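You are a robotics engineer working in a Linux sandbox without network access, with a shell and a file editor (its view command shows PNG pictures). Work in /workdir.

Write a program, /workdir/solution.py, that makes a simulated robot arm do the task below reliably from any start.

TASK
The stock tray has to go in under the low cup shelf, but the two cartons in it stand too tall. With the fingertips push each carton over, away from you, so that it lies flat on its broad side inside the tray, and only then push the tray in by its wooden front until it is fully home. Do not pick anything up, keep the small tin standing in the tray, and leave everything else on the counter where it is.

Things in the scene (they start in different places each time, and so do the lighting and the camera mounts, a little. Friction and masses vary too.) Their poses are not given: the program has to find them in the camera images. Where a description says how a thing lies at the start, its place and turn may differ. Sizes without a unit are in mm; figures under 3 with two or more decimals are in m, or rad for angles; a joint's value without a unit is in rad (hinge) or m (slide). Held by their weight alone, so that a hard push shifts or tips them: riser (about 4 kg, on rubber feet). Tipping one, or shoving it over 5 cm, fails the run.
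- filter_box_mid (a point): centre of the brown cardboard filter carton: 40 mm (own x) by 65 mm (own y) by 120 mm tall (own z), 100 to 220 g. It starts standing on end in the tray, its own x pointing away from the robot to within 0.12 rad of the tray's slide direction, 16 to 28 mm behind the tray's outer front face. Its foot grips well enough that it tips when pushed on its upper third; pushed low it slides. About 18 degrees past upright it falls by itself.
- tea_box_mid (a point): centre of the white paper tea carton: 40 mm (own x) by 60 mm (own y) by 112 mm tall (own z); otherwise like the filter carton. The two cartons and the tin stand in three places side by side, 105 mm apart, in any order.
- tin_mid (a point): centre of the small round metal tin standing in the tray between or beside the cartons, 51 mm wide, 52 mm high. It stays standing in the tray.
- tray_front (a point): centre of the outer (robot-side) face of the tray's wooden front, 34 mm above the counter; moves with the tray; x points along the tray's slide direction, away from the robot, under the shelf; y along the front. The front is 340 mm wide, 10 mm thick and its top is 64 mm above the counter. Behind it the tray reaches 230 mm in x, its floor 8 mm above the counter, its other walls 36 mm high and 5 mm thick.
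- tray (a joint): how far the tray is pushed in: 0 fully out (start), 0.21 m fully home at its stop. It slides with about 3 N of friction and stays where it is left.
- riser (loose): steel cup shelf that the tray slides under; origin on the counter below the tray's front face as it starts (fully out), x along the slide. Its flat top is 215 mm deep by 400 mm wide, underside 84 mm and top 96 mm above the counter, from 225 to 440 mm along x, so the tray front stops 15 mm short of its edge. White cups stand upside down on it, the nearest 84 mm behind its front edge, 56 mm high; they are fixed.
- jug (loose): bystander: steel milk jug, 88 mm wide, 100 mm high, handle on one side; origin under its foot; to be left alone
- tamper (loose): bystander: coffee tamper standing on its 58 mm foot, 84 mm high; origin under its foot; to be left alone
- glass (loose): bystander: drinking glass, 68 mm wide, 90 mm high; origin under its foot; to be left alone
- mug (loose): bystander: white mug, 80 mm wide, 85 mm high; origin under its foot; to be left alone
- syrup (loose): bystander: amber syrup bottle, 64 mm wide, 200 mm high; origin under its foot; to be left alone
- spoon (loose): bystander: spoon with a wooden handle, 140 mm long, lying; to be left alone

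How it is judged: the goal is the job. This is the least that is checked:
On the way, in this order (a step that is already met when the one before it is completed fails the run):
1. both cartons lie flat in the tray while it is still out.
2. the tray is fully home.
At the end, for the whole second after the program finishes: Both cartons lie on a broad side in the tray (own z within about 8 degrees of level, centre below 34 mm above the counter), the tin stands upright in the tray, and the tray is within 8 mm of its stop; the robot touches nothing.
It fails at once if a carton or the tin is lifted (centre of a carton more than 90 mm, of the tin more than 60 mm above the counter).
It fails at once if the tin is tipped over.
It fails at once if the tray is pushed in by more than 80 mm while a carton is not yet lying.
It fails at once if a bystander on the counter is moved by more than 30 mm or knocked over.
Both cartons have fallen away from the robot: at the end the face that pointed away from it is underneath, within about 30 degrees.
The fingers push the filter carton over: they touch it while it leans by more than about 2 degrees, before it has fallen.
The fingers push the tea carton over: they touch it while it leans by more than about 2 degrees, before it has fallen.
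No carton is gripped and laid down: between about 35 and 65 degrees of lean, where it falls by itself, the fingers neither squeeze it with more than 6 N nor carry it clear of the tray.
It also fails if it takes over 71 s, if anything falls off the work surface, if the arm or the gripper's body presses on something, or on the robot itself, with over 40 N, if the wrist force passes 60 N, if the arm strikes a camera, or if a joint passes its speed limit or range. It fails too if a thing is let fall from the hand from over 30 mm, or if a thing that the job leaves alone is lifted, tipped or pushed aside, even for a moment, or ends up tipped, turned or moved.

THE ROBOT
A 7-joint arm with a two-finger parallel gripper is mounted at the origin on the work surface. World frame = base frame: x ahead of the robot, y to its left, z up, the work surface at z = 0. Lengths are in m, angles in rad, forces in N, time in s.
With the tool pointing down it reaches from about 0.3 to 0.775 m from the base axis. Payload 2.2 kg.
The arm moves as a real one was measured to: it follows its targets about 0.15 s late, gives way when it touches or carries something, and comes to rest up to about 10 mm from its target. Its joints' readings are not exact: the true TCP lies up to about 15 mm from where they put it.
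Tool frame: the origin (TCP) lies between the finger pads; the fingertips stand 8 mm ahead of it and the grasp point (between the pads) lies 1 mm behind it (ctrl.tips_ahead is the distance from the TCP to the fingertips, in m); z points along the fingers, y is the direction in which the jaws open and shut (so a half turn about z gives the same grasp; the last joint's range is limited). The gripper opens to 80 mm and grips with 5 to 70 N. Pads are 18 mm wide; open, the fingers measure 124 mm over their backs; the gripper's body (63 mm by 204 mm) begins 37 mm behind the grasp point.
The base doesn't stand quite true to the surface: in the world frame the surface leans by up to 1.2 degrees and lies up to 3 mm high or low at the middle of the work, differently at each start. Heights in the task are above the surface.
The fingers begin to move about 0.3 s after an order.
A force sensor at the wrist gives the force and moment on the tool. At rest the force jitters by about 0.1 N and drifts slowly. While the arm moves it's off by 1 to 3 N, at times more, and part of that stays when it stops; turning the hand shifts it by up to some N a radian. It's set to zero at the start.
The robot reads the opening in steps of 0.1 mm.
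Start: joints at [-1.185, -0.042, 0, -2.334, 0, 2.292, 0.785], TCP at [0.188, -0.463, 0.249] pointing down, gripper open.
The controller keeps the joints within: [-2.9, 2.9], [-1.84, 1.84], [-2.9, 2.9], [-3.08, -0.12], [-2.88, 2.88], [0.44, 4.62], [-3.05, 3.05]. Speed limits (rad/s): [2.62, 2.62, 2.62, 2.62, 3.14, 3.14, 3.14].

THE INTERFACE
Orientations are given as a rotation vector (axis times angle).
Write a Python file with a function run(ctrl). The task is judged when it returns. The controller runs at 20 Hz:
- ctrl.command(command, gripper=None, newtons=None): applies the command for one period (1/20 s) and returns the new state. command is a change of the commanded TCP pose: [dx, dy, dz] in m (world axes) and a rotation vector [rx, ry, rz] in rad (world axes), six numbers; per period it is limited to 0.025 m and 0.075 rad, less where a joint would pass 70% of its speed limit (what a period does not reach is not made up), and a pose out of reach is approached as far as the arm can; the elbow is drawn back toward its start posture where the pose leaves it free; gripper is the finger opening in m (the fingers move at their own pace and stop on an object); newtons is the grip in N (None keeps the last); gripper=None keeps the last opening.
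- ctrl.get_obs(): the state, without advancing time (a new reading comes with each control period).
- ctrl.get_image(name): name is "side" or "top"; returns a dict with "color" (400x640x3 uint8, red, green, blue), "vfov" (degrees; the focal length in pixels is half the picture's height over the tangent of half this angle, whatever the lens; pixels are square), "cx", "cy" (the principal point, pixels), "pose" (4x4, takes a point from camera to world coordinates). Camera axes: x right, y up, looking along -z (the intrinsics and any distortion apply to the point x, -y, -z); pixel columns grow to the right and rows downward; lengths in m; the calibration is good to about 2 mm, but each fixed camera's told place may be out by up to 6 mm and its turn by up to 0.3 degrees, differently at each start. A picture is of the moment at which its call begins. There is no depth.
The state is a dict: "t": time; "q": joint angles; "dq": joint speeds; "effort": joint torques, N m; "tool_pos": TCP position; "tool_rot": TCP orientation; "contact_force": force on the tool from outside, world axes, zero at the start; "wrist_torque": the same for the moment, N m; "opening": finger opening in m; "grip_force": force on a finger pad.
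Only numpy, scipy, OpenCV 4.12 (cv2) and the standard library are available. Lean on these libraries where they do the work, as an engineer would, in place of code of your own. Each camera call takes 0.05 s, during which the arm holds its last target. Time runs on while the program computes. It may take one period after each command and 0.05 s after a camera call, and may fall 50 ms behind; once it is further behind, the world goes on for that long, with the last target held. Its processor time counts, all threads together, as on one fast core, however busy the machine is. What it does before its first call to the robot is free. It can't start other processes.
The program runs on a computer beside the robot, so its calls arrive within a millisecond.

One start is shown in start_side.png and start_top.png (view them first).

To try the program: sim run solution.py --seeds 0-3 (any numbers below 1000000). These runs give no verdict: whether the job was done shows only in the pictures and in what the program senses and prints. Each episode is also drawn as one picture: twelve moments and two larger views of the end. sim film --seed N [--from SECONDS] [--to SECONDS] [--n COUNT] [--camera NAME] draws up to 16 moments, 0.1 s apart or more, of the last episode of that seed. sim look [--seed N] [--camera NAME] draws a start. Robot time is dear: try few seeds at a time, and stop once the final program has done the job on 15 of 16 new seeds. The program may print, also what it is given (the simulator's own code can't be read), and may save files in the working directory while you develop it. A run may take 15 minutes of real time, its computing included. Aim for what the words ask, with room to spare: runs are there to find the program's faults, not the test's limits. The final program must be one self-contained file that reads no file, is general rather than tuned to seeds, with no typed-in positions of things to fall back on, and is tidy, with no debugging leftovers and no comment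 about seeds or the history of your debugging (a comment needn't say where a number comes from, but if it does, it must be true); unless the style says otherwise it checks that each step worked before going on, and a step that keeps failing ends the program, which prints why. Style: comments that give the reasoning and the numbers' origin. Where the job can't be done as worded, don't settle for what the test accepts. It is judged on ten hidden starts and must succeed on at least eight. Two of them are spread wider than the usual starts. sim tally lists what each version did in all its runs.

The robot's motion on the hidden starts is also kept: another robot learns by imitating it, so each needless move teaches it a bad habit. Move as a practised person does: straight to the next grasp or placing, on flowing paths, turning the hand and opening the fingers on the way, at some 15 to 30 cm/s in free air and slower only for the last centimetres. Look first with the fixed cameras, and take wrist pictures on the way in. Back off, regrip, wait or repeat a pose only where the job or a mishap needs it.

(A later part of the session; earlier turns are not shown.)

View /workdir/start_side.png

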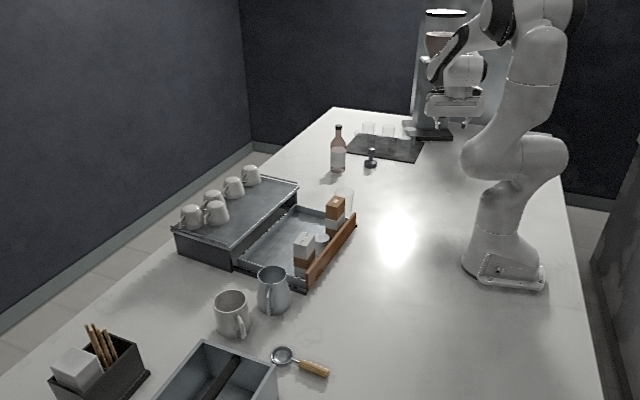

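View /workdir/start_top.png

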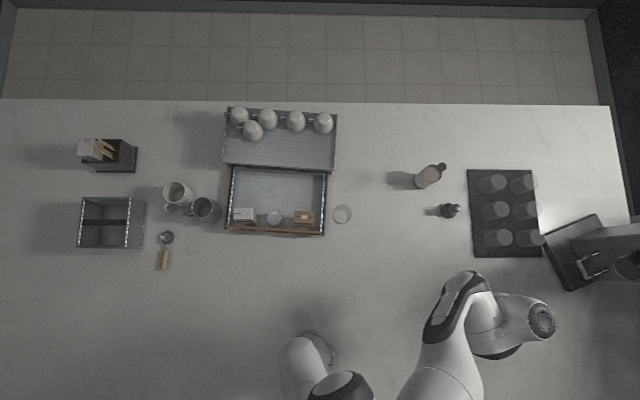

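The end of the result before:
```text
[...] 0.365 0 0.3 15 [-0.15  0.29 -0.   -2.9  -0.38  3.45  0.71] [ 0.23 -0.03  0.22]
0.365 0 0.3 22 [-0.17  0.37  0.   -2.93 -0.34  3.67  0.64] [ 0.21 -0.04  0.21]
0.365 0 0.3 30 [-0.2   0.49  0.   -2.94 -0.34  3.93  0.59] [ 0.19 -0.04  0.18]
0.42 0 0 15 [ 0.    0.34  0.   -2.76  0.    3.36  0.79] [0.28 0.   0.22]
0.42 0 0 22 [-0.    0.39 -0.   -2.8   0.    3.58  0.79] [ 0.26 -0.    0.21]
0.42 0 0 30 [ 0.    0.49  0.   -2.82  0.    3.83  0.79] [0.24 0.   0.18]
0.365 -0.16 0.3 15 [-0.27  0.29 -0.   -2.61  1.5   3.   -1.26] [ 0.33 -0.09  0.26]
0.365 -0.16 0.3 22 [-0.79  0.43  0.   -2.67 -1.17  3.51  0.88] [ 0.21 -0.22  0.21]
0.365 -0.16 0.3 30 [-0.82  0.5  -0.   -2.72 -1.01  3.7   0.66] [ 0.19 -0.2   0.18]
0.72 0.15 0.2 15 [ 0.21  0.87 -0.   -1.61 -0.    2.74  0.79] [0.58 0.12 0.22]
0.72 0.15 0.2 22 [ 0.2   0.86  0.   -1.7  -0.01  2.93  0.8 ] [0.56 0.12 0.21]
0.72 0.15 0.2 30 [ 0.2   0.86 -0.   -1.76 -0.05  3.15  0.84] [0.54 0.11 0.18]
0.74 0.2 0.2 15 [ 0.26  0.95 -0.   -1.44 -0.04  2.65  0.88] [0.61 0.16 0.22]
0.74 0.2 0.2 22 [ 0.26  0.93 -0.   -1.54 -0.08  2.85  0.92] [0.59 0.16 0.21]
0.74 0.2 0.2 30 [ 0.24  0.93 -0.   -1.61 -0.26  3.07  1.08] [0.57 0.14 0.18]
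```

```bash
cd /workdir; cat > solution.py <<'E'
"""Tip two cartons over in the stock tray, then push the tray home under the cup shelf.

Lengths are in m. "Tray frame": origin on the counter under the middle of the wooden front's
outer face as it starts, x along the slide, y to the left, z up.
"""
from dataclasses import dataclass

import cv2
import numpy as np
from scipy.spatial.transform import Rotation

cv2.setNumThreads(1)

PERIOD = 0.05
TRAVEL = 0.210
FLOOR = 0.008
FRONT_WIDTH, FRONT_THICK, FRONT_MID = 0.340, 0.010, 0.034
PLACES = (-0.105, 0.0, 0.105)
CARTON_DEPTH = 0.040
CARTON_X = 0.042
TIN_WIDTH, TIN_HEIGHT = 0.051, 0.052
PAD_HALF = 0.009
PIXEL = 0.002

AIR_SPEED, PUSH_SPEED, TRAY_SPEED, SEAT_SPEED = 0.28, 0.08, 0.15, 0.03
ACCEL = 0.6
LAG = 3


class Failure(Exception):
    pass


@dataclass
class Carton:
    name: str
    width: float
    height: float
    x: float = 0.0
    y: float = 0.0


class Frame:
    def __init__(self, xy, yaw):
        self.origin, self.yaw = np.array([xy[0], xy[1], 0.0]), yaw
        self.axes = Rotation.from_euler("z", yaw).as_matrix()

    def world(self, p):
        return np.asarray(p) @ self.axes.T + self.origin

    def local(self, p):
        return (np.asarray(p) - self.origin) @ self.axes


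class View:
    def __init__(self, ctrl, name):
        image = ctrl.get_image(name)
        self.rgb, self.pose = image["color"].astype(np.float32), np.asarray(image["pose"])
        self.focal = self.rgb.shape[0] / 2 / np.tan(np.radians(image["vfov"]) / 2)
        self.centre = np.array([image["cx"], image["cy"]])
        r, g, b = cv2.split(self.rgb)
        self.warmth = (r - b) / (r + g + b + 30)
        self.warmth -= np.median(self.warmth[::4, ::4])

    def project(self, points):
        p = (points - self.pose[:3, 3]) @ self.pose[:3, :3]
        return self.centre + self.focal * p[..., :2] * [1, -1] / -p[..., 2:]

    def plan(self, picture, frame, centre, half, step=PIXEL):
        rows, cols = (round(2 * h / step) for h in half)
        corners = np.float32([[0, 0], [cols, 0], [cols, rows], [0, rows]])
        points = np.c_[corners[:, ::-1] * step - half, np.zeros(4)] + centre
        warp = cv2.getPerspectiveTransform(corners, np.float32(self.project(frame.world(points))))
        return cv2.warpPerspective(picture, warp, (cols + 1, rows + 1), borderMode=cv2.BORDER_REPLICATE,
                                   flags=cv2.INTER_LINEAR | cv2.WARP_INVERSE_MAP)


def grid(half, step=PIXEL):
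    return np.meshgrid(*(np.linspace(-h, h, round(2 * h / step) + 1) for h in half), indexing="ij")


def best_match(plan, template, step=PIXEL, method=cv2.TM_CCORR):
    scores = cv2.matchTemplate(plan, np.float32(template), method)
    _, score, _, (col, row) = cv2.minMaxLoc(scores)
    return score, (np.array([row, col]) - (np.array(scores.shape) - 1) / 2) * step


def match_front(view, centre, yaws, reach, step):
    half = np.array([0.028, 0.200])
    x, y = grid(half, step)
    bar = np.clip((0.009 - abs(x)) / 0.008 + 0.5, 0, 1) * np.clip((FRONT_WIDTH / 2 - abs(y)) / 0.008 + 0.5, 0, 1)
    used = (x < 0.010) | (abs(y) > 0.150)
    template = (bar - bar[used].mean()) * used
    template /= template[template > 0].sum()
    warmth = np.clip(view.warmth, 0, 0.1)
    found = []
    for yaw in yaws:
        frame = Frame(centre, yaw)
        score, shift = best_match(view.plan(warmth, frame, (0, 0, FRONT_MID), half + reach, step), template, step)
        found.append((score, frame.world([*shift, 0]), yaw))
    return max(found, key=lambda f: f[0])


def find_tray(top):
    _, centre, yaw = match_front(top, (0.5, 0), np.arange(-0.7, 0.71, 0.05), (0.28, 0.40), 0.004)
    score, centre, yaw = match_front(top, centre, yaw + np.arange(-0.04, 0.041, 0.005), (0.008, 0.016), 0.001)
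    if score < 0.02:
        raise Failure("the tray's wooden front is not to be seen")
    return Frame(Frame(centre, yaw).world([-FRONT_THICK / 2, 0, 0]), yaw)


def edge_field(picture, faint):
    smooth = np.atleast_3d(cv2.GaussianBlur(np.float32(picture), (0, 0), 0.8))
    gx, gy = np.gradient(smooth, axis=(0, 1))
    field = np.dstack([(gx * gx - gy * gy).mean(2), (2 * gx * gy).mean(2)])
    return field / ((gx * gx + gy * gy).mean(2, keepdims=True) + faint ** 2)


def match_top(view, tray, y, carton=None):
    half = np.array([0.032, 0.040])
    u, v = grid(half)
    if carton is None:
        height, shapes = TIN_HEIGHT, [np.hypot(u, v) - TIN_WIDTH / 2]
    else:
        height = carton.height
        shapes = [np.maximum(abs(u * np.cos(a) + v * np.sin(a)) - CARTON_DEPTH / 2,
                             abs(v * np.cos(a) - u * np.sin(a)) - carton.width / 2) for a in (-0.1, 0, 0.1)]
    edges = edge_field(view.plan(view.rgb, tray, (CARTON_X, y, FLOOR + height), half + 0.016), 2.0)
    found = []
    for distance in shapes:
        outline = edge_field(np.clip(0.5 - distance / PIXEL, 0, 1), 0.5)
        found.append(best_match(edges, outline / np.linalg.norm(outline, axis=2).sum()))
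    score, shift = max(found, key=lambda f: f[0])
    return score, shift + (CARTON_X, y)


def find_cartons(top, tray):
    brown, white = Carton("filter carton", 0.065, 0.120), Carton("tea carton", 0.060, 0.112)
    warmth = {y: top.plan(top.warmth, tray, (CARTON_X, y, FLOOR + brown.height), (0.012, 0.022)).mean()
              for y in PLACES}
    *others, brown_y = sorted(PLACES, key=warmth.get)
    brown.x, brown.y = match_top(top, tray, brown_y, brown)[1]
    fits = {y: match_top(top, tray, y, white) for y in others}
    white_y = max(others, key=lambda y: fits[y][0] - match_top(top, tray, y)[0])
    white.x, white.y = fits[white_y][1]
    return [brown, white]


def hand_attitude(tray, point, tilt):
    radial = np.array([point[0], point[1], 0]) / np.hypot(*point[:2])
    z = radial * np.sin(tilt) - np.array([0, 0, np.cos(tilt)])
    y = np.cross(z, tray.axes[:, 0])
    y /= np.linalg.norm(y)
    return Rotation.from_matrix(np.c_[np.cross(y, z), y, z])


def bezier(*points):
    s = np.linspace(0, 1, 150)[:, None, None]
    p = np.array(points, float)[None]
    while p.shape[1] > 1:
        p = (1 - s) * p[:, :-1] + s * p[:, 1:]
    return p[:, 0]


def time_path(path, top_speed, start_speed, end_speed):
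    steps = np.diff(path, axis=0)
    ds = np.linalg.norm(steps, axis=1)
    bend = np.linalg.norm(np.diff(steps / ds[:, None], axis=0), axis=1) / ds[1:]
    limit = np.r_[start_speed, np.minimum(top_speed, np.sqrt(ACCEL / (bend + 1e-6))), end_speed]
    s = np.r_[0, np.cumsum(ds)]
    speed = np.sqrt((limit ** 2 + 2 * ACCEL * abs(s[:, None] - s)).min(axis=1))
    t = np.r_[0, np.cumsum(2 * ds / (speed[1:] + speed[:-1]))]
    ticks = np.linspace(0, t[-1], max(1, round(t[-1] / PERIOD)) + 1)[1:]
    return np.c_[[np.interp(ticks, t, c) for c in path.T]].T, np.interp(ticks, t, s) / s[-1]


class Arm:
    def __init__(self, ctrl, tray):
        self.ctrl, self.tray = ctrl, tray
        self.obs = ctrl.get_obs()
        self.target = np.array(self.obs["tool_pos"])
        self.attitude = Rotation.from_rotvec(self.obs["tool_rot"])
        self.goal = self.tips()
        self.speed, self.tilt = 0.0, 0.0
        self.trim = np.zeros(3)
        self.history = [self.goal] * (LAG + 1)

    def tips(self):
        ahead = Rotation.from_rotvec(self.obs["tool_rot"]).apply([0, 0, self.ctrl.tips_ahead])
        return self.tray.local(self.obs["tool_pos"] + ahead)

    def step(self, goal, attitude):
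        target = self.tray.world(goal + self.trim) - attitude.apply([0, 0, self.ctrl.tips_ahead])
        turn = (attitude * self.attitude.inv()).as_rotvec()
        self.obs = self.ctrl.command(np.r_[target - self.target, turn], gripper=0.0, newtons=10)
        self.goal, self.target, self.attitude = goal, target, attitude
        self.history = self.history[1:] + [goal]
        error = (self.history[0] + self.history[1]) / 2 - self.tips()
        self.trim[1:] = np.clip(self.trim[1:] + 0.0 * error[1:], -0.015, 0.015)

    def follow(self, path, speed, end_speed=0.0, tilt=None, until=None):
        tilt_from, tilt_to = self.tilt, self.tilt if tilt is None else tilt
        twist = (self.attitude * hand_attitude(self.tray, self.tray.world(self.goal), self.tilt).inv()).as_rotvec()
        for goal, share in zip(*time_path(path, speed, self.speed, end_speed)):
            blend = 0.5 - 0.5 * np.cos(np.pi * share)
            self.tilt = tilt_from + blend * (tilt_to - tilt_from)
            self.step(goal, Rotation.from_rotvec((1 - blend) * twist)
                      * hand_attitude(self.tray, self.tray.world(goal), self.tilt))
            if until is not None and until():
                self.speed = 0.0
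                return True
        self.speed = end_speed
        return False

    def force(self):
        return -self.obs["contact_force"] @ self.tray.axes[:, 0]


def run(ctrl):
    top, side = View(ctrl, "top"), View(ctrl, "side")
    tray = find_tray(top)
    cartons = find_cartons(top, tray)
    arm = Arm(ctrl, tray)
    cartons.sort(key=lambda c: abs(c.y - arm.goal[1]))
    print(tray.origin, tray.yaw, cartons)
    for i, c in enumerate(cartons):
        touch = np.array([c.x - CARTON_DEPTH / 2 - PAD_HALF, c.y, FLOOR + c.height - 0.020])
        ready = touch - (0.022, 0, 0.002)
        if i == 0:
            path = bezier(arm.goal, ready - (0.07, 0, 0), ready)
        else:
            path = bezier(arm.goal, (-0.045, *arm.goal[1:]), ready - (0.035, 0, 0), ready)
        arm.follow(path, AIR_SPEED, PUSH_SPEED)
        if i: View(ctrl, "top"), View(ctrl, "side")
        arm.follow(bezier(ready, touch + (0.055, 0, 0.007)), PUSH_SPEED)
    ready = np.array([-0.030, 0, 0.036])
    arm.follow(bezier(arm.goal, (-0.06, arm.goal[1] / 2, arm.goal[2] + 0.005), ready - (0.045, 0, 0), ready), AIR_SPEED, 0.06, tilt=0.17)
    View(ctrl, "top"), View(ctrl, "side")
    arm.follow(bezier(ready, (0.0, 0, 0.036)), 0.06, 0.06)
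    arm.follow(bezier(arm.goal, (TRAVEL - PAD_HALF - 0.018, 0, 0.036)), TRAY_SPEED, SEAT_SPEED, tilt=0.46)
    print(arm.follow(bezier(arm.goal, (TRAVEL + 0.035, 0, 0.036)), SEAT_SPEED, until=lambda: arm.force() > 10), arm.tips())
    arm.follow(bezier(arm.goal, arm.goal - (0.05, 0, 0), arm.goal + (-0.08, 0, 0.05)), AIR_SPEED)
    View(ctrl, "top"), View(ctrl, "side")
E
cat > wrap.txt <<'E'

_run=run
def run(ctrl):
    import pickle
    L=dict(cmd=[],obs=[],img=[])
    class C:
        tips_ahead=ctrl.tips_ahead
        def get_obs(s): return ctrl.get_obs()
        def command(s,c,**k):
            o=ctrl.command(c,**k);L['cmd'].append(np.array(c));L['obs'].append(o);return o
        def get_image(s,n):
            o=ctrl.get_obs();i=ctrl.get_image(n);L['img'].append((n,o,i));return i
    L['o0']=ctrl.get_obs()
    try:_run(C())
    finally:
        k=int(abs(L['img'][0][2]['pose'][0,3])*1e7);print('KEY',k);pickle.dump(L,open('data/r_%d.pkl'%k,'wb'))
E
cat > go.sh <<'E'
cat ${2:-solution.py} wrap.txt > dev.py; sim run dev.py --seeds $1 | tee last.log
python3 - <<'P'
import re,os
for b in re.split(r'(?=^seed \d+:)',open('last.log').read(),flags=re.M):
    s,k=re.match(r'seed (\d+)',b),re.search(r'KEY (\d+)',b)
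    if s and k: os.rename(f'data/r_{k[1]}.pkl',f'data/r{s[1]}.pkl')
P
E
bash go.sh 0-1; python3 -c "import matplotlib"
```

```text
seed 0: ran (12.05 s)
  peaks (forces smoothed over 0.04 s; joint_speed as a share of its limit): {'wrist_N': 18.51, 'joint_speed': 0.38}
  printed:
    [ 0.3999044  -0.15727621  0.        ] -0.2249999999999996 [Carton(name='filter carton', width=0.065, height=0.12, x=np.float64(0.046), y=np.float64(0.004)), Carton(name='tea carton', width=0.06, height=0.112, x=np.float64(0.048), y=np.float64(0.105))]
    True [0.21011057 0.0014532  0.0400214 ]
    KEY 2934845
seed 1: ran (12.35 s)
  peaks (forces smoothed over 0.04 s; joint_speed as a share of its limit): {'wrist_N': 18.11, 'joint_speed': 0.4}
  printed:
    [0.45442005 0.03866545 0.        ] 0.21000000000000082 [Carton(name='filter carton', width=0.065, height=0.12, x=np.float64(0.034), y=np.float64(-0.103)), Carton(name='tea carton', width=0.06, height=0.112, x=np.float64(0.038000000000000006), y=np.float64(0.0))]
    True [ 0.20807615 -0.00445448  0.03747947]
    KEY 3120365
seed 0 drawn, picture: /workdir/pics/film_16_0.png
seed 1 drawn, picture: /workdir/pics/film_16_1.png
2 run
Traceback (most recent call last):
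  File "<string>", line 1, in <module>
    import matplotlib
ModuleNotFoundError: No module named 'matplotlib'
```

View /workdir/pics/film_16_0.png

```bash
cd /workdir; cat > log.py <<'E'
import pickle,sys,numpy as np
from solution import *
np.set_printoptions(precision=1,suppress=True,linewidth=200)
class Fake:
    def __init__(s,i):s.i=i
    def get_image(s,n):return s.i
def load(s):
    L=pickle.load(open(f'data/r{s}.pkl','rb'));return L,find_tray(View(Fake(L['img'][0][2]),'top'))
if __name__=='__main__':
    L,tr=load(sys.argv[1]);p=L['o0']['tool_pos'].copy();R=Rotation.from_rotvec(L['o0']['tool_rot'])
    for k,(c,o) in enumerate(zip(L['cmd'],L['obs'])):
        p=p+c[:3];R=Rotation.from_rotvec(c[3:])*R;Ro=Rotation.from_rotvec(o['tool_rot'])
        if k%int(sys.argv[2])==0:print('%.2f'%o['t'],tr.local(p+R.apply([0,0,.008]))*1e3,tr.local(o['tool_pos']+Ro.apply([0,0,.008]))*1e3,'F',o['contact_force']@tr.axes,'rot',np.degrees((Ro*R.inv()).as_rotvec()),'q',np.round(o['q'][2:6],2).tolist())
E
python3 log.py 0 2
cat > v3.py <<'E'
from log import *
rows=[]
for s in sys.argv[1:]:
    L,tr=load(s)
    for cam in('top','side'):
        r=[]
        for n,o,i in L['img']:
            if n!=cam:continue
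            v=View(Fake(i),n);u=v.project(tr.world([.1,0,.05]))
            r.append(cv2.resize(cv2.getRectSubPix(i['color'],(220,170),tuple(map(float,u))),None,fx=2,fy=2,interpolation=cv2.INTER_CUBIC))
        rows.append(np.hstack((r+[np.zeros((340,440,3),np.uint8)]*4)[:4]))
cv2.imwrite('pics/a.png',np.vstack(rows)[...,::-1])
E
python3 v3.py 0 1
```

View /workdir/pics/a.png

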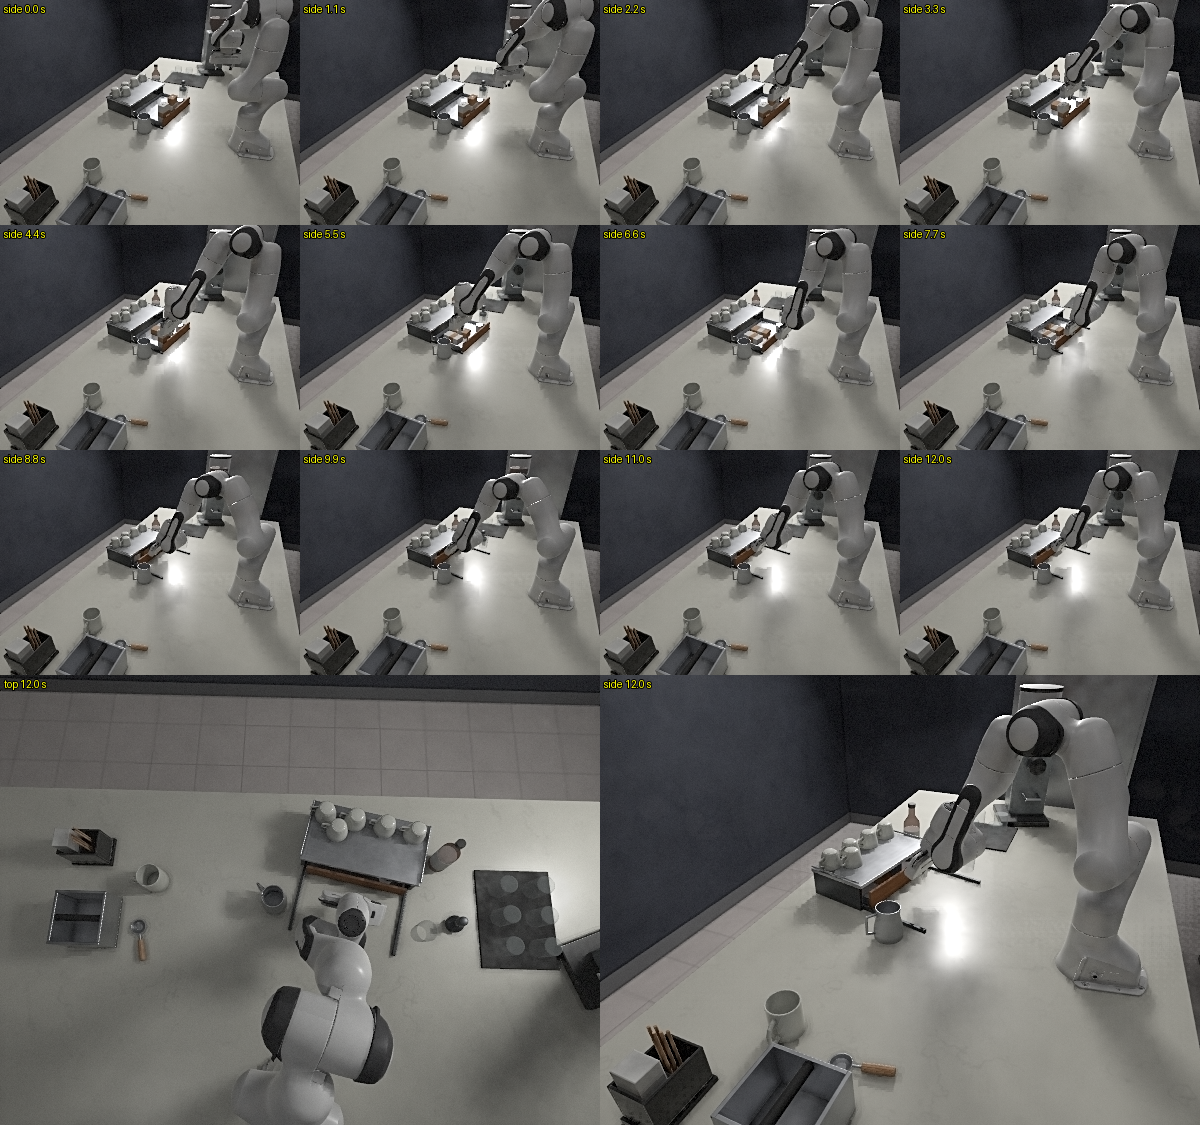

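```text
0.15 [-138.3 -343.   239.9] [-138.6 -344.8  240.6] F [-0.   0.1 -0.1] rot [-0. -0. -0.] q [0.0, -2.34, -0.0, 2.29]
0.25 [-137.4 -338.3  238.1] [-138.6 -344.6  240.4] F [-0.  -0.3  0.1] rot [ 0.  0. -0.] q [0.0, -2.34, 0.0, 2.29]
0.35 [-135.3 -327.1  233.8] [-138.3 -342.3  238.6] F [-0.6  0.6  1.1] rot [ 0.2  0.1 -0.1] q [0.0, -2.34, 0.0, 2.29]
0.45 [-132.1 -310.2  227.3] [-136.7 -335.3  233.8] F [-0.1 -0.7  1.3] rot [ 0.8  0.4 -0.5] q [0.01, -2.35, -0.0, 2.29]
0.55 [-127.7 -287.7  218.6] [-132.8 -322.1  226. ] F [-0.7 -0.5 -1.3] rot [ 1.6  0.8 -1.7] q [0.02, -2.38, -0.0, 2.3]
0.65 [-122.3 -261.8  208.6] [-127.  -302.5  216.6] F [-1.1  0.5  0.2] rot [ 2.   1.2 -3.5] q [0.04, -2.42, -0.0, 2.32]
0.75 [-116.7 -235.9  198.6] [-120.6 -277.4  206.4] F [-2.2 -2.5  1. ] rot [ 2.1  1.6 -5.4] q [0.06, -2.47, 0.0, 2.34]
0.85 [-110.7 -210.   188.6] [-114.6 -249.8  196.3] F [ 0.5 -1.6  0.1] rot [ 2.   2.  -7.4] q [0.08, -2.53, 0.0, 2.38]
0.95 [-104.4 -184.3  178.7] [-109.  -222.1  186.8] F [-0.7 -1.3 -1.3] rot [ 1.7  2.2 -9.3] q [0.11, -2.58, 0.0, 2.41]
1.05 [ -97.6 -158.6  168.8] [-103.8 -195.5  177.4] F [-0.5  0.5  0.6] rot [  1.4   2.2 -10.4] q [0.13, -2.63, 0.01, 2.45]
1.15 [ -90.2 -133.1  158.9] [ -98.3 -169.5  168. ] F [ 0.3  0.4 -0. ] rot [  1.2   2.2 -10.9] q [0.14, -2.68, 0.02, 2.49]
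1.25 [ -82.2 -107.7  149.1] [ -92.1 -143.8  158.6] F [-0.9 -0.  -0.4] rot [  1.    2.1 -10.8] q [0.16, -2.71, 0.03, 2.52]
1.35 [-73.2 -82.7 139.5] [ -85.7 -118.   150.5] F [-1.8  1.3 -2.6] rot [  0.7   2.  -10.2] q [0.19, -2.74, 0.03, 2.56]
1.45 [-62.9 -58.  129.9] [-78.9 -92.4 144.1] F [-0.5 -1.8 -0.1] rot [ 0.3  1.7 -9.1] q [0.21, -2.77, 0.04, 2.59]
1.55 [-50.6 -34.2 120.8] [-70.9 -67.4 137.7] F [-1.5  1.   0.6] rot [-0.1  1.4 -7.5] q [0.23, -2.78, 0.04, 2.62]
1.65 [-36.6 -14.1 113. ] [-61.2 -42.8 130.4] F [-0.6  1.   1.8] rot [-0.2  1.1 -5.5] q [0.26, -2.78, 0.04, 2.66]
1.75 [-22.5  -1.5 108.1] [-50.7 -20.  122.6] F [-1.5  1.7 -0.8] rot [-0.1  0.6 -2.9] q [0.29, -2.77, 0.04, 2.69]
1.85 [ -9.8   3.6 106.2] [-37.8  -3.3 116.9] F [-0.2  0.8 -1. ] rot [ 0.1  0.2 -1. ] q [0.3, -2.75, 0.02, 2.71]
1.95 [ -1.1   4.  106.5] [-23.7   5.2 113.5] F [ 0.8  0.9 -0.8] rot [ 0.1  0.1 -0. ] q [0.3, -2.71, 0.0, 2.71]
2.05 [  6.8   4.  107.4] [-10.9   7.4 111.7] F [ 0.8  0.7 -0.1] rot [ 0.2 -0.2  0.3] q [0.3, -2.67, -0.02, 2.71]
2.15 [ 14.6   4.  108.3] [ -0.9   5.9 110.7] F [-1.2  0.1 -0.7] rot [ 0.3 -0.5  0.3] q [0.29, -2.64, -0.03, 2.71]
2.25 [ 22.4   4.  109.2] [  7.7   4.4 110.9] F [-0.5 -0.5  0.5] rot [ 0.3 -0.9  0.3] q [0.28, -2.62, -0.03, 2.71]
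2.35 [ 30.3   4.  110.1] [ 16.2   4.4 111.8] F [-0.7 -0.4 -0.5] rot [ 0.2 -1.3  0.3] q [0.27, -2.6, -0.04, 2.71]
2.45 [ 38.1   4.  111.1] [ 24.1   5.1 112.9] F [-1.5  0.3 -0.1] rot [ 0.1 -1.5  0.3] q [0.26, -2.58, -0.04, 2.71]
2.55 [ 46.   4. 112.] [ 31.8   5.5 114.2] F [-1.2 -0.3  0.1] rot [ 0.1 -1.6  0.4] q [0.25, -2.55, -0.05, 2.7]
2.65 [ 53.8   4.  112.9] [ 39.6   5.6 115.5] F [-0.5 -0.2  0.2] rot [ 0.1 -1.7  0.4] q [0.24, -2.53, -0.05, 2.69]
2.75 [ 61.6   4.  113.8] [ 47.4   5.6 116.4] F [-0.6  0.6 -0.9] rot [ 0.2 -1.7  0.3] q [0.23, -2.5, -0.05, 2.68]
2.85 [ 69.1   4.  114.7] [ 55.2   5.6 117.1] F [-0.4 -1.   0.4] rot [ 0.2 -1.7  0.3] q [0.23, -2.48, -0.05, 2.67]
2.95 [ 72.   4. 115.] [ 63.    5.6 117.7] F [-0.1 -0.1  0.4] rot [ 0.3 -1.7  0.3] q [0.22, -2.45, -0.05, 2.66]
3.05 [ 68.9   4.  115. ] [ 68.8   5.6 117.7] F [ 0.  -0.7  0.7] rot [ 0.3 -1.6  0.3] q [0.21, -2.43, -0.05, 2.65]
3.15 [ 59.9   4.4 114.9] [ 69.7   5.3 116.3] F [-0.5 -0.2 -0.6] rot [ 0.4 -1.4  0.3] q [0.2, -2.42, -0.05, 2.64]
3.25 [ 44.8   6.1 114.7] [ 66.7   4.9 114. ] F [ 0.2 -0.7  1. ] rot [ 0.5 -1.   0.3] q [0.19, -2.43, -0.05, 2.64]
3.35 [ 24.2  11.2 113.8] [ 57.5   5.2 108.8] F [ 0.2 -2.   0.2] rot [ 0.7 -0.1  0.2] q [0.19, -2.45, -0.05, 2.64]
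3.45 [  3.5  21.4 112.1] [ 40.7   7.6 103.7] F [-0.5 -1.2  0.6] rot [1.  1.2 0.3] q [0.19, -2.49, -0.05, 2.64]
3.55 [-11.7  35.2 109.8] [ 20.   14.1 101. ] F [ 0.2 -2.2 -1.7] rot [1.  2.  0.8] q [0.19, -2.55, -0.05, 2.65]
3.65 [-21.5  51.8 107. ] [  0.5  25.9 100.4] F [-2.2 -1.5 -1. ] rot [0.8 2.2 1.1] q [0.19, -2.61, -0.04, 2.67]
3.75 [-25.4  69.9 103.9] [-14.3  42.4 100.5] F [-1.6 -0.7 -0.3] rot [0.6 2.1 1.3] q [0.2, -2.67, -0.03, 2.7]
3.85 [-23.4  86.7 101.1] [-23.1  61.2 100.2] F [-0.5 -0.2  0.3] rot [0.3 1.8 1.5] q [0.21, -2.7, -0.03, 2.71]
3.95 [-16.7  98.7  99.1] [-25.7  79.5  99.6] F [-1.6  0.9 -1.3] rot [0.1 1.4 1.5] q [0.22, -2.71, -0.03, 2.73]
4.05 [ -7.6 104.4  98.1] [-24.   93.8 100.7] F [-1.1  0.5  0. ] rot [0.  1.  1.3] q [0.23, -2.71, -0.03, 2.74]
4.25 [  0.9 105.   98.5] [-10.7 105.8 104.2] F [ 0.2 -0.4  1. ] rot [ 0.1 -0.   0.7] q [0.23, -2.68, -0.03, 2.74]
4.35 [  8.8 105.   99.4] [ -6.3 105.5 102.8] F [-1.  -0.7 -0.9] rot [ 0.2 -0.   0.5] q [0.23, -2.66, -0.03, 2.74]
4.45 [ 16.6 105.  100.3] [ -0.1 104.5 102.5] F [-0.8  0.2 -1. ] rot [ 0.4 -0.3  0.2] q [0.22, -2.65, -0.03, 2.74]
4.55 [ 24.4 105.  101.2] [  8.7 104.2 103.6] F [-0.2  0.7 -0.8] rot [ 0.4 -0.7  0.1] q [0.21, -2.62, -0.03, 2.74]
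4.65 [ 32.3 105.  102.1] [ 17.7 104.7 104.7] F [-0.1 -0.3 -0.4] rot [ 0.4 -1.2  0.1] q [0.21, -2.6, -0.04, 2.74]
4.75 [ 40.1 105.  103.1] [ 25.7 105.2 105.3] F [-1.5 -1.3  1. ] rot [ 0.4 -1.5  0.1] q [0.2, -2.58, -0.04, 2.73]
4.85 [ 48. 105. 104.] [ 33.3 105.3 106.1] F [-0.8 -1.  -0.2] rot [ 0.5 -1.5  0.1] q [0.19, -2.55, -0.04, 2.72]
4.95 [ 55.8 105.  104.9] [ 41.1 105.3 107.2] F [-0.7 -0.2  0.2] rot [ 0.5 -1.5  0. ] q [0.18, -2.53, -0.04, 2.71]
5.05 [ 63.6 105.  105.8] [ 49.1 105.3 108.2] F [-0.8 -0.7 -0.2] rot [ 0.5 -1.6 -0. ] q [0.17, -2.5, -0.04, 2.7]
5.15 [ 71.1 105.  106.7] [ 56.9 105.5 109.1] F [-2.1 -1.2 -1.2] rot [ 0.5 -1.6 -0.1] q [0.17, -2.48, -0.04, 2.69]
5.25 [ 74. 105. 107.] [ 64.6 105.7 109.7] F [-0.2 -1.6  0.5] rot [ 0.5 -1.6 -0.1] q [0.16, -2.45, -0.04, 2.68]
5.35 [ 71.1 103.9 107.1] [ 70.4 105.7 109.7] F [ 0.1 -0.   0.7] rot [ 0.6 -1.5 -0.2] q [0.15, -2.43, -0.04, 2.67]
5.45 [ 62.5 100.4 107.2] [ 71.4 105.1 108.3] F [-0.9 -0.3 -0. ] rot [ 0.6 -1.2 -0.3] q [0.15, -2.42, -0.04, 2.66]
5.55 [ 48.4  94.3 107. ] [ 68.7 103.3 106.2] F [-0.1  0.3  1.6] rot [ 0.6 -0.5 -0.4] q [0.14, -2.43, -0.04, 2.66]
5.65 [ 28.8  85.2 105.3] [ 59.9  98.8 101.2] F [-0.3  0.1  0.7] rot [ 0.8  1.3 -0.7] q [0.13, -2.45, -0.04, 2.66]
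5.75 [  5.1  72.6 101. ] [44.4 91.1 96.1] F [ 0.9 -0.7  0.6] rot [ 1.1  3.6 -0.8] q [0.12, -2.49, -0.04, 2.67]
5.85 [-17.9  57.9  93.1] [24.  80.1 91.7] F [ 0.8 -0.3 -0.1] rot [ 1.3  5.1 -0.8] q [0.1, -2.56, -0.04, 2.72]
5.95 [-36.8  42.1  81.6] [-0.7 65.7 85.9] F [1.5 0.4 1.7] rot [ 1.6  5.6 -0.8] q [0.08, -2.66, -0.04, 2.81]
6.05 [-48.5  27.9  68.6] [-25.9  49.4  77.8] F [-1.3 -0.3  0.6] rot [ 1.7  5.  -0.9] q [0.06, -2.76, -0.04, 2.91]
6.15 [-52.8  16.2  56.2] [-46.1  34.1  68.9] F [-3.  -0.6  0.3] rot [ 1.7  3.8 -1.1] q [0.04, -2.83, -0.04, 3.02]
6.25 [-50.8   7.7  46.1] [-57.5  21.4  62.3] F [-3.3 -1.7  0.3] rot [ 1.4  2.5 -1.4] q [0.02, -2.88, -0.04, 3.1]
6.35 [-44.    2.4  39.3] [-59.3  12.6  56.1] F [-1.8 -1.2  0.8] rot [ 1.   1.6 -1.4] q [-0.0, -2.88, -0.04, 3.16]
6.45 [-33.8   0.1  36.2] [-55.5   7.2  49.2] F [-1.9 -0.3 -0.6] rot [ 0.7  1.1 -1.3] q [-0.01, -2.87, -0.05, 3.2]
6.65 [-27.   0.  36.] [-36.6   2.6  40. ] F [ 1.  -0.4 -0.4] rot [ 0.4  0.7 -1.2] q [-0.01, -2.81, -0.05, 3.22]
6.75 [-21.   0.  36.] [-32.    1.7  37.9] F [-0.7 -0.5 -0.3] rot [ 0.4  0.6 -1.2] q [-0.01, -2.79, -0.05, 3.22]
6.85 [-15.   0.  36.] [-27.5   1.   38.1] F [-0.1 -0.2  0.4] rot [ 0.2  0.4 -1.1] q [-0.01, -2.78, -0.05, 3.22]
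6.95 [-9.  0. 36.] [-21.4   0.1  39.6] F [-1.1 -0.4  0.4] rot [ 0.  -0.1 -1.1] q [-0.01, -2.77, -0.05, 3.22]
7.05 [-3.  0. 36.] [-14.8  -0.1  40.7] F [-0.6 -0.9  0.5] rot [-0.2 -0.5 -1. ] q [-0.01, -2.75, -0.05, 3.22]
7.15 [ 3.8  0.  36. ] [-8.6 -0.  40.9] F [-0.5  0.5  0.8] rot [-0.3 -0.8 -0.9] q [-0.01, -2.74, -0.05, 3.21]
7.25 [15.7  0.  36. ] [-2.4 -0.  40.6] F [-1.4  0.1 -1. ] rot [-0.2 -0.7 -0.8] q [-0.01, -2.72, -0.05, 3.21]
7.35 [30.6  0.  36. ] [ 3.9 -0.1 40.6] F [-4.5 -0.1  0.9] rot [ 0.1  0.2 -0.7] q [-0.0, -2.7, -0.05, 3.19]
7.45 [45.6  0.  36. ] [13.6 -0.1 40.8] F [-6.4  1.4 -1.2] rot [ 0.4  1.3 -0.5] q [-0.0, -2.67, -0.05, 3.18]
7.55 [60.5  0.  36. ] [27.  -0.1 40.7] F [-4.4  1.2 -0.5] rot [ 0.8  2.1 -0.4] q [0.0, -2.64, -0.05, 3.18]
7.65 [75.5  0.  36. ] [41.7  0.  40.7] F [-5.7 -0.1 -0.2] rot [ 1.1  3.2 -0.2] q [0.0, -2.6, -0.05, 3.18]
7.75 [90.4  0.  36. ] [56.2  0.1 40.8] F [-5.7  0.4  0.1] rot [1.5 4.2 0. ] q [0.0, -2.57, -0.05, 3.18]
7.85 [105.3   0.   36. ] [70.5  0.3 40.7] F [-4.1  0.6  0.5] rot [1.6 4.8 0.2] q [0.0, -2.53, -0.05, 3.2]
7.95 [120.3   0.   36. ] [85.   0.5 40.5] F [-5.4  0.4  1.1] rot [1.7 4.8 0.3] q [0.0, -2.5, -0.05, 3.23]
8.05 [135.2   0.   36. ] [99.6  0.7 40.4] F [-5.5  0.7 -0.2] rot [1.6 4.6 0.4] q [0.0, -2.47, -0.05, 3.27]
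8.15 [150.2   0.   36. ] [114.3   0.9  40.3] F [-6.1 -0.9  0.6] rot [1.4 4.2 0.6] q [0.0, -2.44, -0.05, 3.29]
8.25 [165.1   0.   36. ] [129.1   1.1  40.2] F [-4.3 -0.2  0.9] rot [1.1 3.6 0.7] q [0.0, -2.4, -0.05, 3.31]
8.35 [177.   0.  36.] [144.    1.2  40.2] F [-5.7 -0.9  1.7] rot [0.8 2.8 0.8] q [0.0, -2.36, -0.05, 3.31]
8.45 [183.   0.  36.] [158.3   1.3  40.2] F [-5.1  0.2  1.2] rot [0.5 1.9 0.9] q [0.0, -2.32, -0.04, 3.31]
8.55 [186.   0.  36.] [169.5   1.3  40. ] F [-2.7  0.6  1.5] rot [0.2 1.2 0.9] q [0.0, -2.29, -0.04, 3.31]
8.65 [189.   0.  36.] [176.3   1.4  39.9] F [-3.  -0.2  1.4] rot [0.1 0.8 1. ] q [0.0, -2.27, -0.04, 3.31]
8.75 [192.   0.  36.] [179.9   1.3  40. ] F [-3.2  1.6  2.1] rot [0.  0.6 1. ] q [0.0, -2.25, -0.04, 3.31]
8.85 [195.   0.  36.] [182.5   1.4  40.1] F [-4.4  1.5  1.1] rot [-0.1  0.4  1. ] q [0.0, -2.25, -0.04, 3.31]
8.95 [198.   0.  36.] [185.2   1.4  40.1] F [-4.8  0.8  1.2] rot [-0.1  0.2  1. ] q [0.0, -2.24, -0.04, 3.31]
9.05 [200.9   0.   36. ] [188.1   1.4  40.1] F [-4.4  0.8  1.7] rot [-0.2  0.   1. ] q [0.0, -2.23, -0.04, 3.31]
9.15 [203.9   0.   36. ] [191.3   1.4  40.1] F [-3.7  1.5  1.7] rot [-0.2 -0.1  1. ] q [0.0, -2.22, -0.04, 3.31]
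9.25 [206.9   0.   36. ] [194.4   1.4  40.1] F [-3.9  1.5  1.6] rot [-0.3 -0.1  1. ] q [0.0, -2.21, -0.04, 3.3]
9.35 [209.9   0.   36. ] [197.4   1.4  40.2] F [-3.6  1.6  1.4] rot [-0.3 -0.1  1. ] q [0.0, -2.2, -0.04, 3.3]
9.45 [212.9   0.   36. ] [200.4   1.4  40.2] F [-3.9  1.7  1.8] rot [-0.3 -0.1  1. ] q [0.0, -2.19, -0.04, 3.29]
9.55 [215.9   0.   36. ] [203.3   1.4  40.2] F [-3.6  1.6  1.2] rot [-0.3 -0.1  1. ] q [0.0, -2.18, -0.04, 3.28]
9.65 [218.9   0.   36. ] [206.3   1.4  40.2] F [-3.4  1.2  1.7] rot [-0.3 -0.1  1. ] q [0.0, -2.17, -0.04, 3.28]
9.75 [221.9   0.   36. ] [209.3   1.4  40.3] F [-3.9  1.3  1.5] rot [-0.3 -0.1  1. ] q [0.0, -2.16, -0.03, 3.27]
9.85 [224.9   0.   36. ] [210.1   1.5  40. ] F [-11.5   2.1   7.4] rot [-0.3  0.1  0.9] q [0.0, -2.15, -0.03, 3.27]
9.95 [221.7   0.   36.1] [210.3   1.5  39.9] F [-15.7   2.4  10.5] rot [-0.2  0.3  0.9] q [0.0, -2.15, -0.03, 3.26]
10.05 [212.4   0.   36.8] [210.3   1.4  39.9] F [-14.8   2.3  10.6] rot [-0.1  0.3  0.9] q [0.0, -2.15, -0.03, 3.26]
10.15 [197.3   0.   40.3] [209.7   1.4  39.4] F [-2.   0.4  1.2] rot [-0.   0.3  0.9] q [0.0, -2.15, -0.03, 3.26]
10.25 [178.1   0.   49.7] [205.3   1.2  36.3] F [-0.9 -0.2 -0.3] rot [0.2 0.7 0.7] q [0.0, -2.16, -0.03, 3.26]
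10.35 [161.6   0.   63.6] [194.7   0.9  34.4] F [ 0.3 -1.4 -2.5] rot [0.3 0.8 0.6] q [0.0, -2.19, -0.03, 3.28]
10.45 [151.7   0.   75.6] [180.9   0.4  41.2] F [-1.5  0.4 -2.4] rot [0.2 0.5 0.4] q [-0.0, -2.25, -0.03, 3.31]
10.55 [146.5   0.   83.4] [168.8   0.2  56.4] F [-0.2 -0.7  0. ] rot [0.1 0.2 0.3] q [-0.0, -2.31, -0.03, 3.31]
10.65 [144.9   0.   86. ] [159.9   0.6  73.2] F [ 0.1 -1.2  1.6] rot [-0.1 -0.3  0.2] q [-0.0, -2.36, -0.03, 3.31]
```

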